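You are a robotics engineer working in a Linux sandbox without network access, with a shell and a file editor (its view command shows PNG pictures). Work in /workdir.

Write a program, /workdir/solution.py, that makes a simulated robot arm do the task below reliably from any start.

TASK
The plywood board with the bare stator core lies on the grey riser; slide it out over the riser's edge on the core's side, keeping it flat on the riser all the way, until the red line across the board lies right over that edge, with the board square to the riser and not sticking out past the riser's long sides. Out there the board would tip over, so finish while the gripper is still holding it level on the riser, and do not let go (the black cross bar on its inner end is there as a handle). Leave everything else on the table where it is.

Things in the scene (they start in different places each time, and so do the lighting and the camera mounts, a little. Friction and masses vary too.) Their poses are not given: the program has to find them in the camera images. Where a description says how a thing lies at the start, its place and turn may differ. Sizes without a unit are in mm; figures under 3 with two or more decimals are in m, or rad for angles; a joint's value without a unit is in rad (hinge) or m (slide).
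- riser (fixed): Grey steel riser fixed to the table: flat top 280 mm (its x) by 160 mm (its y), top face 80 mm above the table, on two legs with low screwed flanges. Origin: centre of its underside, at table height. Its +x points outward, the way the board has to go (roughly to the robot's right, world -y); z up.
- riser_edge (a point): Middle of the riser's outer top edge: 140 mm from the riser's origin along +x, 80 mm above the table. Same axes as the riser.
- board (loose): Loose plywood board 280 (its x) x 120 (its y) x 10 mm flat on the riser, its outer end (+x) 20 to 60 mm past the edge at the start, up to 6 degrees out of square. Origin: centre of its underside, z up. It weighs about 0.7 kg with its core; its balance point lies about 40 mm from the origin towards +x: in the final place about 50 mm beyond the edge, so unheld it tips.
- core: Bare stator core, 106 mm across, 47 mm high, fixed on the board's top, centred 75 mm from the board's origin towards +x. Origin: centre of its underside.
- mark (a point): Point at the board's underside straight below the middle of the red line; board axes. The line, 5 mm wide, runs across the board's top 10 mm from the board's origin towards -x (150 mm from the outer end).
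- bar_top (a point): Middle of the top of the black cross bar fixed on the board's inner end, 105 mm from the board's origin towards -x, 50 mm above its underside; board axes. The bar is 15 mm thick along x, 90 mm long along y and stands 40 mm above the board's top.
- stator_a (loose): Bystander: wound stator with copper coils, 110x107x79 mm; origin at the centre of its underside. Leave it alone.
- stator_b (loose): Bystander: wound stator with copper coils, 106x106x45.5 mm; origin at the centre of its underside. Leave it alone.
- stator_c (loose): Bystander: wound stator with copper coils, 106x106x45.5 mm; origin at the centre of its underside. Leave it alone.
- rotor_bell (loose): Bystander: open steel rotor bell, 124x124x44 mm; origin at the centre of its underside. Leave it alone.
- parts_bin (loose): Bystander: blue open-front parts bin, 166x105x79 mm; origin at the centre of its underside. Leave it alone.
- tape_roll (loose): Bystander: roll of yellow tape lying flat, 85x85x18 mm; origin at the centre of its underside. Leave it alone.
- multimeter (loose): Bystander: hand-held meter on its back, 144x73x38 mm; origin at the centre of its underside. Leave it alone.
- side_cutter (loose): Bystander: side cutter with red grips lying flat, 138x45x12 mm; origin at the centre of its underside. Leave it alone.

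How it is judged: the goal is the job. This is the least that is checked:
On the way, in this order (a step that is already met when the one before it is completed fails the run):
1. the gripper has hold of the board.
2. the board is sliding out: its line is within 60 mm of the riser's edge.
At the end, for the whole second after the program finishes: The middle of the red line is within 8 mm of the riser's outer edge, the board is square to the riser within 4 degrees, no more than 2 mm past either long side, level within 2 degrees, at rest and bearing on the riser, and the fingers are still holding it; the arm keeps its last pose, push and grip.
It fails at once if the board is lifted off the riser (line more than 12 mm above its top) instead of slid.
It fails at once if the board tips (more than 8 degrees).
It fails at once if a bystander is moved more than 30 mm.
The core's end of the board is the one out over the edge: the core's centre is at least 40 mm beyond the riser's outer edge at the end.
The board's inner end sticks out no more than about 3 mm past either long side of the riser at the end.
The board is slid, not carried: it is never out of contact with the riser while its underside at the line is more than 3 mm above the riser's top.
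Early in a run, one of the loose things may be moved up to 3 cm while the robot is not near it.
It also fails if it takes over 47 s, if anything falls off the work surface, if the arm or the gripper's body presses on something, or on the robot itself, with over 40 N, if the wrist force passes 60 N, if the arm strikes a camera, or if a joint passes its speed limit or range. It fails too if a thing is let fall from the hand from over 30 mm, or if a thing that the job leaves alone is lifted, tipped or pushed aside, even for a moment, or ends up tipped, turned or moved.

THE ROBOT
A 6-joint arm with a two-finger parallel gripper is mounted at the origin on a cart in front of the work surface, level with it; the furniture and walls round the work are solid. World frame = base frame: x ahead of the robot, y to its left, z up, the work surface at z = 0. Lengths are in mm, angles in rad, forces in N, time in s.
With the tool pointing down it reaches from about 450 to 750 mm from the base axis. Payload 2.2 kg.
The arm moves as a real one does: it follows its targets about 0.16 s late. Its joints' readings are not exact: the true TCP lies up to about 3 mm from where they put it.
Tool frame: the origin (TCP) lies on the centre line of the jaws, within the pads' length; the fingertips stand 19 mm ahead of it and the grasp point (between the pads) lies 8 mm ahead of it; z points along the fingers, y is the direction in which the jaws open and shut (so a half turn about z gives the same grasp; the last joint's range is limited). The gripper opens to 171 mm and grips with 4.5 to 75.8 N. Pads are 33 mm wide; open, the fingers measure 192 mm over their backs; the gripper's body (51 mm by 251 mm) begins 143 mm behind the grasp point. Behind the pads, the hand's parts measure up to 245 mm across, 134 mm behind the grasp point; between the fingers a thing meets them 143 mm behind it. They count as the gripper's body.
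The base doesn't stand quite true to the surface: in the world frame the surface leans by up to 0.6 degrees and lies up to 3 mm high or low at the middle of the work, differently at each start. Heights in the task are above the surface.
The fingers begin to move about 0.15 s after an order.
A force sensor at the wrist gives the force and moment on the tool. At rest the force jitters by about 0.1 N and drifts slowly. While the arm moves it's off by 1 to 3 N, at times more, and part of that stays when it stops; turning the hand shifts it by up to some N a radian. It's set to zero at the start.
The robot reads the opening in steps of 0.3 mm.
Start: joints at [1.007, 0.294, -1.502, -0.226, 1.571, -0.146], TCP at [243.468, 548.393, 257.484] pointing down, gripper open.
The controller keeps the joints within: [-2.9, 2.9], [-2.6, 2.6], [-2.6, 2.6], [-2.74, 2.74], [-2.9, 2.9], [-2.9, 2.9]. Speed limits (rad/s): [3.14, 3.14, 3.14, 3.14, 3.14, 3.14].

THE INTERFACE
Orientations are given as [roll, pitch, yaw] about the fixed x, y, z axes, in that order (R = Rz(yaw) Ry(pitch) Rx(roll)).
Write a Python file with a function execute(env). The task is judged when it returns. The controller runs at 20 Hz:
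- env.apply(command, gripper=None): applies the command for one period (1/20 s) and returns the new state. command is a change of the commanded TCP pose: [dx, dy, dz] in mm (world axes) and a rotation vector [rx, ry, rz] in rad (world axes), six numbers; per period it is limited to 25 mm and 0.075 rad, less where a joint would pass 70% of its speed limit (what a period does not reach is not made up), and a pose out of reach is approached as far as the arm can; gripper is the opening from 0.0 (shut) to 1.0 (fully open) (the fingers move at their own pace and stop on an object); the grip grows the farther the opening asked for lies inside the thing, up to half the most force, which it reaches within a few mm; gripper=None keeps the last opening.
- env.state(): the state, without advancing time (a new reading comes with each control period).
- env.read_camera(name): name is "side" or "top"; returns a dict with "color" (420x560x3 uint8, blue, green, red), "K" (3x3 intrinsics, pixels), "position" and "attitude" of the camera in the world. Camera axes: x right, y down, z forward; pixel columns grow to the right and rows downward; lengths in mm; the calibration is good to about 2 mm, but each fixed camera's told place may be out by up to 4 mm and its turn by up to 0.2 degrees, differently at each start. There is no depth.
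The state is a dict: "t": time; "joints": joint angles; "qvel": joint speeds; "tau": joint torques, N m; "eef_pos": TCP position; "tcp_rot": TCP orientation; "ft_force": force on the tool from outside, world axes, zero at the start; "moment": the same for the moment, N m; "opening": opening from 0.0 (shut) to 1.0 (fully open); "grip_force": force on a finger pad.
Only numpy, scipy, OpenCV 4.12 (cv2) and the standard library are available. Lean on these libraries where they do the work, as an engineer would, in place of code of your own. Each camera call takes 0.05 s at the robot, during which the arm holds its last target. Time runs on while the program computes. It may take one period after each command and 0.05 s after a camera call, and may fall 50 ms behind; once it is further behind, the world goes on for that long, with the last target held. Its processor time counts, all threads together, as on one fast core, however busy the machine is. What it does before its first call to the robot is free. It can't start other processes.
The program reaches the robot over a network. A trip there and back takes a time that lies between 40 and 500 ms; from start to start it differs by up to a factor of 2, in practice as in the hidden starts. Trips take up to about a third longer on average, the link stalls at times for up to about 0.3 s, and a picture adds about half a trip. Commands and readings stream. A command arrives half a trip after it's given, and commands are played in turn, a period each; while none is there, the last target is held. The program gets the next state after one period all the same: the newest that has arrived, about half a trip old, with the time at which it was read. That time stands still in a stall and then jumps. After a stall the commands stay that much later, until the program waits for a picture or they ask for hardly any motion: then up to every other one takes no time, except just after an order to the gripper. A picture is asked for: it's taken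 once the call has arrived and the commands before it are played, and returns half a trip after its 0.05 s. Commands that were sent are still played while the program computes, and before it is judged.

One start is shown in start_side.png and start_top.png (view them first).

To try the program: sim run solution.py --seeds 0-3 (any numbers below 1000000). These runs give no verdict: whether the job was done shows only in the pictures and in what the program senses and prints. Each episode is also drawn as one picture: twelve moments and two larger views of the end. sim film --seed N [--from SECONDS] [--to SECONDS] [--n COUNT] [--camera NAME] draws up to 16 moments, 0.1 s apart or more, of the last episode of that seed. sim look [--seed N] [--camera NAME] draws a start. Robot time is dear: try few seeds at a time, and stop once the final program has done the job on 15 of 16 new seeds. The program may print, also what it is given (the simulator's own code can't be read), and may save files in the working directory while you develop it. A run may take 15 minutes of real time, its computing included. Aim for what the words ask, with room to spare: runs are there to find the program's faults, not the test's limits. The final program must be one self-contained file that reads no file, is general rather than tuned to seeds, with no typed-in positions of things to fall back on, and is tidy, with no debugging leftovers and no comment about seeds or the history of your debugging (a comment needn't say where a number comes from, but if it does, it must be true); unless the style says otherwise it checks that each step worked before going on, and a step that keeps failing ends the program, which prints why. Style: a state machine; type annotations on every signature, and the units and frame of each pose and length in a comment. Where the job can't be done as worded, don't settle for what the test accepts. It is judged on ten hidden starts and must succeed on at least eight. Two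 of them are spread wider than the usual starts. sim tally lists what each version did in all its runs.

View /workdir/start_side.png

View /workdir/start_top.png

```bash
cd /workdir; ls -la; sim --help; sim run --help; sim look --help; sim film --help; nproc; python3 -V
```

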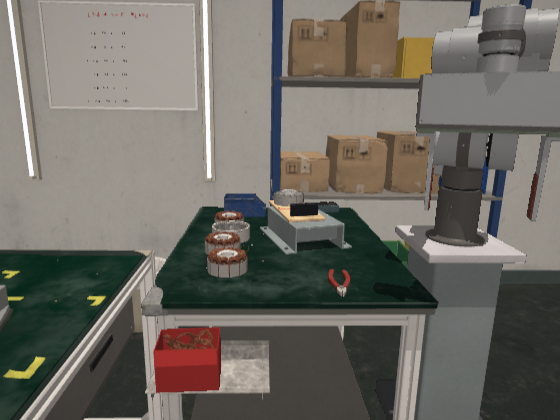

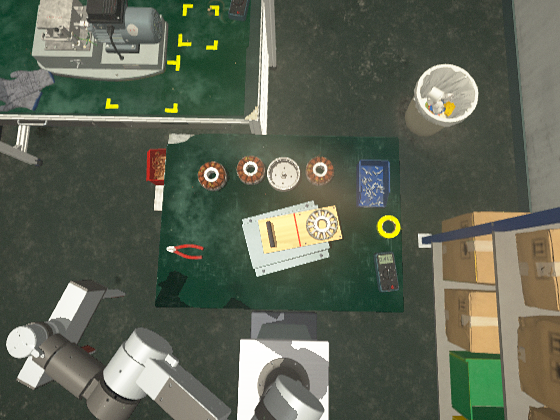

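```text
total 668
drwxr-xr-x  3 agent agent   4096 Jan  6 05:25 .
drwxr-xr-x 23 root  root    4096 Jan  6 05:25 ..
drwxr-xr-x  2 agent agent   4096 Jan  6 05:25 pics
-rw-r--r--  1 agent agent 268431 Jan  1  1970 start_side.png
-rw-r--r--  1 agent agent 398046 Jan  1  1970 start_top.png
usage: sim [-h] {run,look,film,tally} ...

positional arguments:
  {run,look,film,tally}

options:
  -h, --help            show this help message and exit
usage: sim run [-h] [--seeds SEEDS] [--film] program

positional arguments:
  program

options:
  -h, --help     show this help message and exit
  --seeds SEEDS
  --film
usage: sim look [-h] [--seed SEED] [--camera CAMERA]

options:
  -h, --help       show this help message and exit
  --seed SEED
  --camera CAMERA
usage: sim film [-h] [--seed SEED] [--from START] [--to STOP] [--n N]
                [--camera CAMERA]

options:
  -h, --help       show this help message and exit
  --seed SEED
  --from START
  --to STOP
  --n N
  --camera CAMERA
4
Python 3.13.15
```

```bash
cd /workdir; mkdir -p data; cat > grab.py <<'E'
import pickle, os, time, numpy as np
def execute(env):
    s=env.state()
    d={'state':s}
    for n in ('top','side'):
        d[n]=env.read_camera(n)
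        print(n,{k:np.round(v,4).tolist() for k,v in d[n].items() if k!='color'}, env.state()['t'])
    d['top2']=env.read_camera('top')
    print(s)
    i=len(os.listdir('/workdir/data'))
    pickle.dump(d,open(f'/workdir/data/{i}_{int(time.time()*1000)%100000}.pkl','wb'))
E
sim run grab.py --seeds 0-5; ls data pics; python3 -c "import cv2,scipy,matplotlib"
```

```text
seed 0: ran (2.28 s)
  peaks (forces smoothed over 0.04 s; joint_speed as a share of its limit): {'wrist_N': 0.1, 'joint_speed': 0.0}
  printed:
    top {'K': [[373.5708, 0.0, 281.5484], [0.0, 373.5708, 207.0919], [0.0, 0.0, 1.0]], 'position': [436.5623, 17.8227, 1406.6781], 'attitude': [-3.0088, 0.0034, -1.5667]} 0.225
    side {'K': [[402.1053, 0.0, 273.5301], [0.0, 402.1053, 206.948], [0.0, 0.0, 1.0]], 'position': [631.5121, 1292.5905, 412.9162], 'attitude': [-1.8032, 0.0142, 3.1091]} 0.5667
    {'t': 0.0, 'joints': array([ 1.00663631,  0.29433781, -1.51243235, -0.22040278,  1.57091006,
           -0.14630411]), 'qvel': array([-0.00162683, -0.00049186, -0.00131574, -0.00139454, -0.00298375,
            0.00014913]), 'tau': array([-6.24540820e-02, -4.64757245e+01,  2.78616715e+01, -6.27471768e+00,
           -5.23795736e-02,  6.96662479e-03]), 'eef_pos': array([240.6245568 , 543.88908659, 251.21079368]), 'tcp_rot': array([-3.13920997,  0.01538811,  1.15295786]), 'ft_force': array([0., 0., 0.]), 'moment': array([-3.84907940e-05, -5.41577768e-04,  3.27606024e-04]), 'grip_force': 0.0, 'opening': 0.9994458056236146}
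seed 1: ran (1.97 s)
  peaks (forces smoothed over 0.04 s; joint_speed as a share of its limit): {'wrist_N': 0.1, 'joint_speed': 0.0}
  printed:
    top {'K': [[373.5708, 0.0, 281.5484], [0.0, 373.5708, 207.0919], [0.0, 0.0, 1.0]], 'position': [450.174, 14.974, 1402.1632], 'attitude': [-3.0415, -0.0066, -1.59]} 0.1667
    side {'K': [[402.1053, 0.0, 273.5301], [0.0, 402.1053, 206.948], [0.0, 0.0, 1.0]], 'position': [652.4939, 1300.3021, 424.7961], 'attitude': [-1.8194, 0.0005, 3.0942]} 0.35
    {'t': 0.0, 'joints': array([ 1.00671455,  0.29433949, -1.51246558, -0.22028714,  1.57096778,
           -0.14629866]), 'qvel': array([-0.00282524,  0.00021401, -0.00128404, -0.00036422,  0.00089488,
            0.00198475]), 'tau': array([-3.83172451e-01, -4.61185912e+01,  2.79484955e+01, -6.29646378e+00,
           -3.96210092e-02,  1.61178410e-02]), 'eef_pos': array([240.54214395, 543.87714933, 251.16811061]), 'tcp_rot': array([-3.139131  ,  0.01552865,  1.15303098]), 'ft_force': array([0., 0., 0.]), 'moment': array([0.00627719, 0.00418455, 0.00236532]), 'grip_force': 0.0, 'opening': 0.9994458056236146}
seed 2: ran (2.14 s)
  peaks (forces smoothed over 0.04 s; joint_speed as a share of its limit): {'wrist_N': 0.32, 'joint_speed': 0.0}
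  printed:
    top {'K': [[373.5708, 0.0, 281.5484], [0.0, 373.5708, 207.0919], [0.0, 0.0, 1.0]], 'position': [420.5758, -2.2638, 1426.6896], 'attitude': [-3.0119, 0.013, -1.5997]} 0.2583
    side {'K': [[402.1053, 0.0, 273.5301], [0.0, 402.1053, 206.948], [0.0, 0.0, 1.0]], 'position': [652.748, 1290.8367, 429.1886], 'attitude': [-1.818, 0.024, 3.1049]} 0.5083
    {'t': 0.0, 'joints': array([ 1.00667637,  0.30218357, -1.512338  , -0.22022973,  1.57091978,
           -0.14629655]), 'qvel': array([-0.00375492,  0.00419018, -0.00494978,  0.0049209 , -0.00064468,
           -0.00122061]), 'tau': array([ 5.70032705e-02, -4.37331544e+01,  2.75721586e+01, -6.32703236e+00,
           -4.01914385e-02, -1.22914955e-02]), 'eef_pos': array([240.29605866, 543.41940017, 246.60684858]), 'tcp_rot': array([-3.13804483,  0.02322649,  1.15301267]), 'ft_force': array([0., 0., 0.]), 'moment': array([-9.63620542e-05,  9.11939188e-04,  6.87687371e-04]), 'grip_force': 0.0, 'opening': 0.9994458056236146}
seed 3: ran (2.03 s)
  peaks (forces smoothed over 0.04 s; joint_speed as a share of its limit): {'wrist_N': 0.1, 'joint_speed': 0.0}
  printed:
    top {'K': [[373.5708, 0.0, 281.5484], [0.0, 373.5708, 207.0919], [0.0, 0.0, 1.0]], 'position': [424.4639, 2.9966, 1418.9228], 'attitude': [-3.016, 0.0082, -1.5832]} 0.1833
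    side {'K': [[402.1053, 0.0, 273.5301], [0.0, 402.1053, 206.948], [0.0, 0.0, 1.0]], 'position': [626.9596, 1289.2332, 418.7453], 'attitude': [-1.8214, -0.0165, 3.1264]} 0.3917
    {'t': 0.0, 'joints': array([ 1.00654778,  0.29433892, -1.50240663, -0.22034864,  1.57083419,
           -0.14629966]), 'qvel': array([-0.00358695,  0.00085342,  0.00081908,  0.00037786, -0.00240327,
           -0.00091522]), 'tau': array([ 4.79480476e-01, -4.66950364e+01,  3.03227700e+01, -6.31800367e+00,
           -1.04256287e-02, -2.38709117e-03]), 'eef_pos': array([242.64888826, 546.94793095, 256.19928573]), 'tcp_rot': array([-3.14073875,  0.00553524,  1.1528497 ]), 'ft_force': array([0., 0., 0.]), 'moment': array([-0.00494169,  0.000774  ,  0.00376717]), 'grip_force': 0.0, 'opening': 0.9994458056236146}
seed 4: ran (2.46 s)
  peaks (forces smoothed over 0.04 s; joint_speed as a share of its limit): {'wrist_N': 0.11, 'joint_speed': 0.0}
  printed:
    top {'K': [[373.5708, 0.0, 281.5484], [0.0, 373.5708, 207.0919], [0.0, 0.0, 1.0]], 'position': [448.5729, 15.1735, 1402.3661], 'attitude': [-3.0123, -0.0068, -1.6022]} 0.2833
    side {'K': [[402.1053, 0.0, 273.5301], [0.0, 402.1053, 206.948], [0.0, 0.0, 1.0]], 'position': [640.5943, 1302.7829, 427.0354], 'attitude': [-1.8041, -0.032, 3.1285]} 0.725
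    {'t': 0.0, 'joints': array([ 1.00672996,  0.30214086, -1.50240018, -0.22039337,  1.57096147,
           -0.14630089]), 'qvel': array([-2.87289016e-03,  5.54340655e-04, -9.90789910e-06, -1.33233352e-03,
           -3.14792502e-03,  1.97891325e-04]), 'tau': array([-2.99008229e-01, -4.35750547e+01,  3.03672748e+01, -6.28409898e+00,
           -6.23578557e-02, -9.34770565e-03]), 'eef_pos': array([242.2531123 , 546.59511566, 251.59603523]), 'tcp_rot': array([-3.13948281,  0.01318463,  1.15304366]), 'ft_force': array([0., 0., 0.]), 'moment': array([ 0.00087662, -0.00163956,  0.00767236]), 'grip_force': 0.0, 'opening': 0.9994458056236146}
seed 5: ran (2.1 s)
  peaks (forces smoothed over 0.04 s; joint_speed as a share of its limit): {'wrist_N': 0.33, 'joint_speed': 0.0}
  printed:
    top {'K': [[373.5708, 0.0, 281.5484], [0.0, 373.5708, 207.0919], [0.0, 0.0, 1.0]], 'position': [414.4059, 0.9842, 1427.0563], 'attitude': [-3.0017, 0.0072, -1.5892]} 0.1167
    side {'K': [[402.1053, 0.0, 273.5301], [0.0, 402.1053, 206.948], [0.0, 0.0, 1.0]], 'position': [661.1016, 1286.4995, 420.9409], 'attitude': [-1.8222, 0.02, 3.084]} 0.5167
    {'t': 0.0, 'joints': array([ 1.00666756,  0.30218394, -1.51233728, -0.22033082,  1.57094519,
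           -0.14630282]), 'qvel': array([-0.00305622,  0.00660865, -0.00692539,  0.00307787, -0.00138905,
           -0.00016329]), 'tau': array([-1.34392037e-01, -4.37922075e+01,  2.75445322e+01, -6.31024645e+00,
           -6.82553372e-02,  8.14380697e-03]), 'eef_pos': array([240.31098498, 543.44748797, 246.62876258]), 'tcp_rot': array([-3.13803435,  0.0231224 ,  1.15300978]), 'ft_force': array([0., 0., 0.]), 'moment': array([-0.00738381, -0.00259697, -0.00062994]), 'grip_force': 0.0, 'opening': 0.9994458056236146}
6 run
data:
0_90044.pkl
1_90089.pkl
2_90151.pkl
3_90376.pkl
4_95194.pkl
5_95482.pkl

pics:
Traceback (most recent call last):
  File "<string>", line 1, in <module>
    import cv2,scipy,matplotlib
ModuleNotFoundError: No module named 'matplotlib'
```

```bash
cd /workdir; cat > view.py <<'E'
import pickle,glob,cv2,numpy as np
fs=sorted(glob.glob('data/*.pkl'),key=lambda f:int(f.split('/')[1].split('_')[0]))
D=[pickle.load(open(f,'rb')) for f in fs]
t=[cv2.resize(d['top']['color'][175:295,220:380],None,fx=4,fy=4,interpolation=cv2.INTER_CUBIC) for d in D[:6]]
cv2.imwrite('t.png',np.vstack([np.hstack(t[:3]),np.hstack(t[3:])]))
t=[cv2.resize(d['side']['color'][160:280,220:380],None,fx=4,fy=4,interpolation=cv2.INTER_CUBIC) for d in D[:6]]
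cv2.imwrite('s.png',np.vstack([np.hstack(t[:3]),np.hstack(t[3:])]))
cv2.imwrite('t0.png',cv2.resize(D[0]['top']['color'][185:285,230:360],None,fx=10,fy=10,interpolation=cv2.INTER_NEAREST))
print(np.abs(D[0]['top']['color'].astype(int)-D[0]['top2']['color']).mean())
E
python3 view.py; ls -R . | head -30
```

View /workdir/t.png

View /workdir/s.png

View /workdir/t0.png

```text
2.3842290249433105
.:
data
grab.py
pics
s.png
start_side.png
start_top.png
t.png
t0.png
view.py

./data:
0_90044.pkl
1_90089.pkl
2_90151.pkl
3_90376.pkl
4_95194.pkl
5_95482.pkl

./pics:
```

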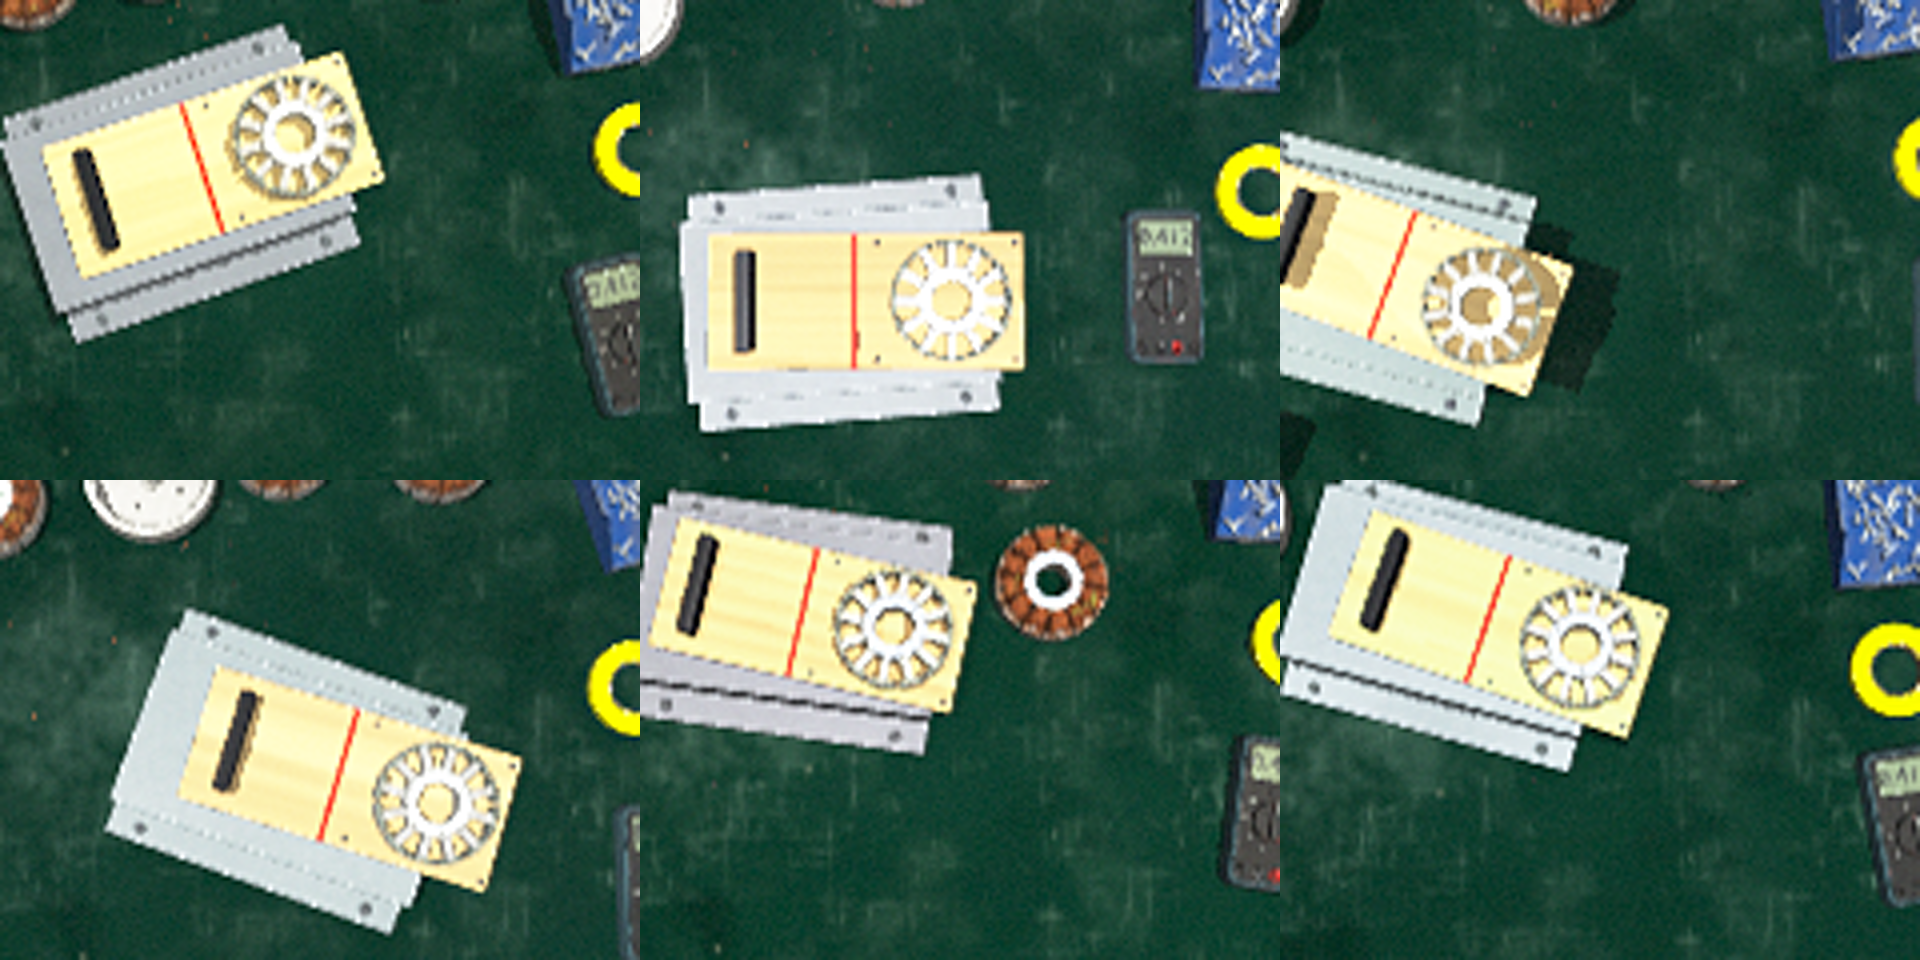

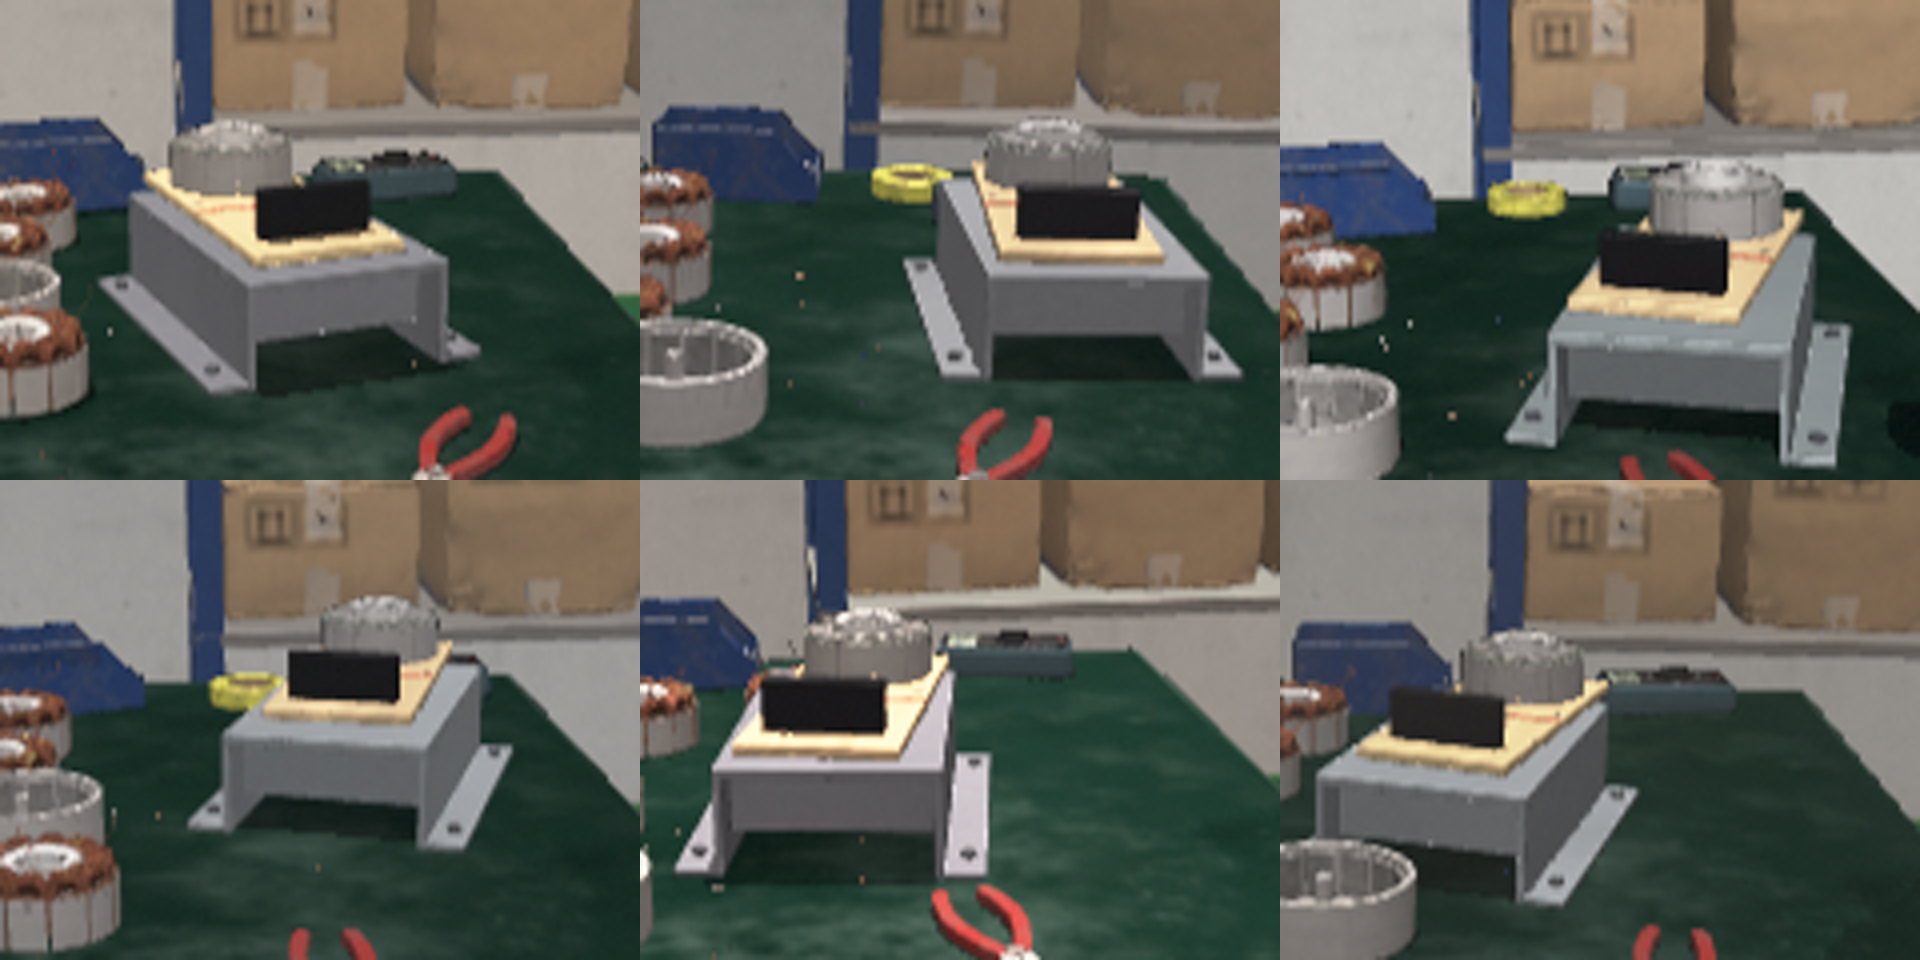

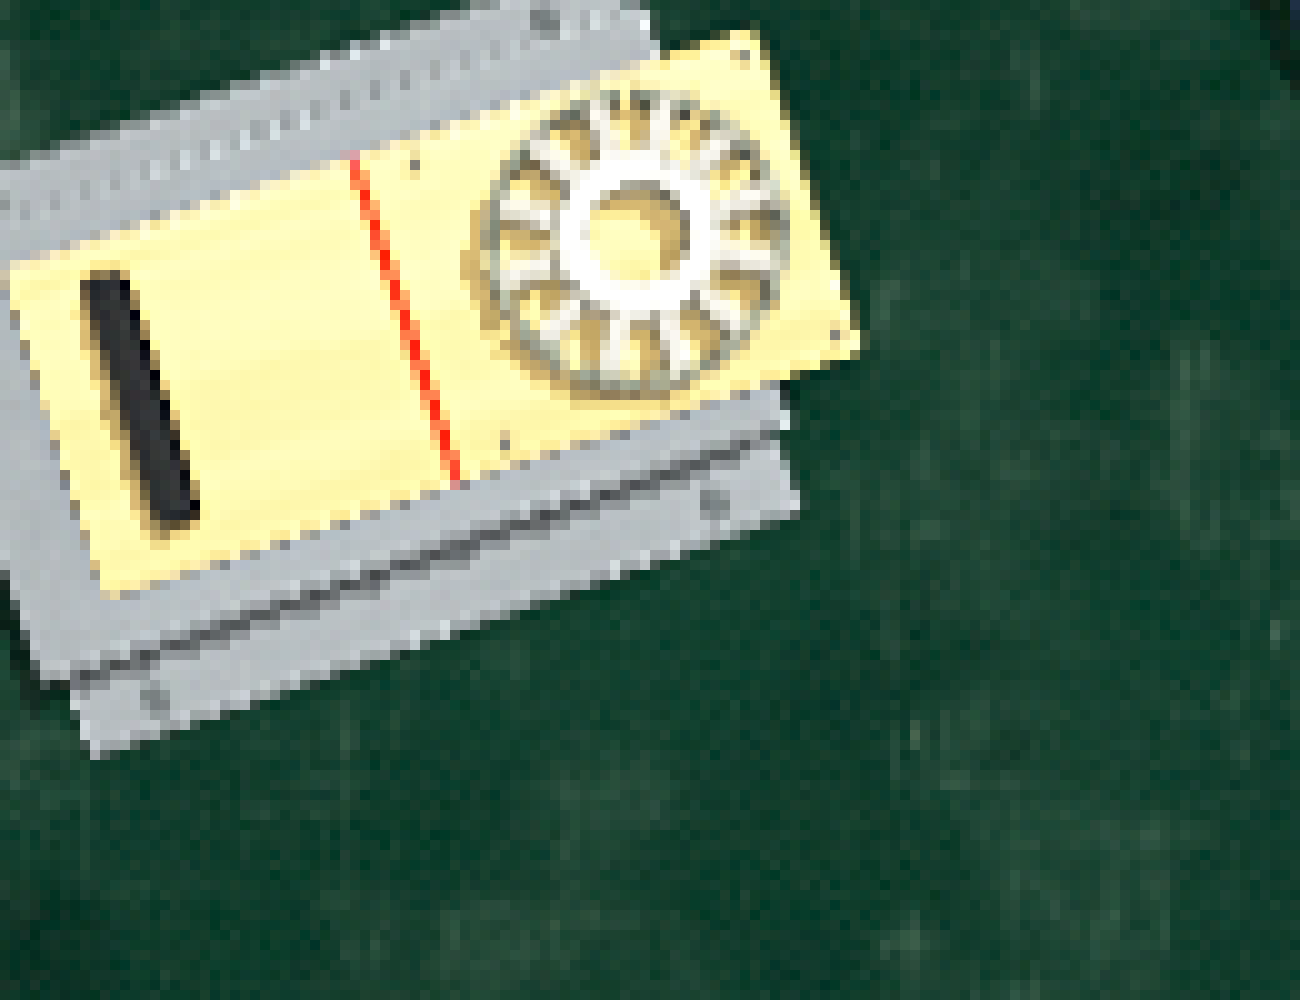

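```bash
cd /workdir; cat > vis.py <<'E'
from __future__ import annotations
from dataclasses import dataclass
import cv2, numpy as np
from scipy.ndimage import map_coordinates
from scipy.optimize import least_squares
from scipy.spatial.transform import Rotation

def rot2(a): return np.array([[np.cos(a),-np.sin(a)],[np.sin(a),np.cos(a)]])
class Pic:
    def __init__(s,f):
        s.bgr=f['color'].astype(np.float32); s.K=np.array(f['K']); s.p=np.array(f['position']); s.R=Rotation.from_euler('xyz',f['attitude']).as_matrix()
    def project(s,P):
        c=(P-s.p)@s.R@s.K.T
        return c[...,:2]/c[...,2:]
    def ortho(s,pose,z,hx=200,hy=140,r=0.5):
        X,Y=np.meshgrid(np.arange(-hx,hx+r,r),np.arange(hy,-hy-r,-r))
        q=np.stack([X,Y],-1)@rot2(pose[2]).T+pose[:2]
        uv=s.project(np.dstack([q,np.full(X.shape,z)])).astype(np.float32)
        return cv2.remap(s.bgr,uv[...,0],uv[...,1],cv2.INTER_LINEAR)
E
cat > t1.py <<'E'
from vis import *
import pickle,glob
fs=sorted(glob.glob('data/*.pkl'))
out=[]
for f in fs:
    d=pickle.load(open(f,'rb')); p=Pic(d['top'])
    b,g,r=cv2.split(p.bgr)
    y=np.minimum(r,g)-b
    out.append(np.vstack([np.clip(y*3,0,255)[120:320,150:420],r[120:320,150:420],np.clip((r-g)*2,0,255)[120:320,150:420]]))
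    o=p.ortho(np.array([600,0,-np.pi/2]),90,450,350,2)
    b,g,r=cv2.split(o); m=((np.minimum(r,g)-b>25)&(b>60)).astype(np.uint8)
    m=cv2.morphologyEx(m,cv2.MORPH_CLOSE,np.ones((5,5)))
    c=max(cv2.findContours(m,0,1)[0],key=cv2.contourArea); print(cv2.minAreaRect(c), np.median(o[m>0],0))
cv2.imwrite('t.png',np.hstack(out))
E
python3 t1.py
```

View /workdir/t.png

```text
((207.388671875, 198.85220336914062), (61.763702392578125, 141.1911163330078), 72.99714660644531) [174.7998  241.52344 252.40039]
((208.4961395263672, 254.94346618652344), (139.49037170410156, 61.07594680786133), 0.4982115924358368) [173.75    236.75    251.71875]
((162.62515258789062, 241.7891387939453), (141.05941772460938, 62.60697555541992), 21.595312118530273) [181.88184 229.27148 242.78516]
((258.4818420410156, 242.55972290039062), (141.08859252929688, 62.266990661621094), 16.927513122558594) [175.14844 238.76758 252.     ]
((187.8235321044922, 174.70590209960938), (140.670654296875, 62.089115142822266), 14.03624439239502) [172.37305 239.42773 251.01562]
((211.57823181152344, 170.482177734375), (140.7071533203125, 61.8096923828125), 20.85445785522461) [183.23047 247.09375 249.37695]
[ WARN:0@0.358] global loadsave.cpp:1063 imwrite_ Unsupported depth image for selected encoder is fallbacked to CV_8U.
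```

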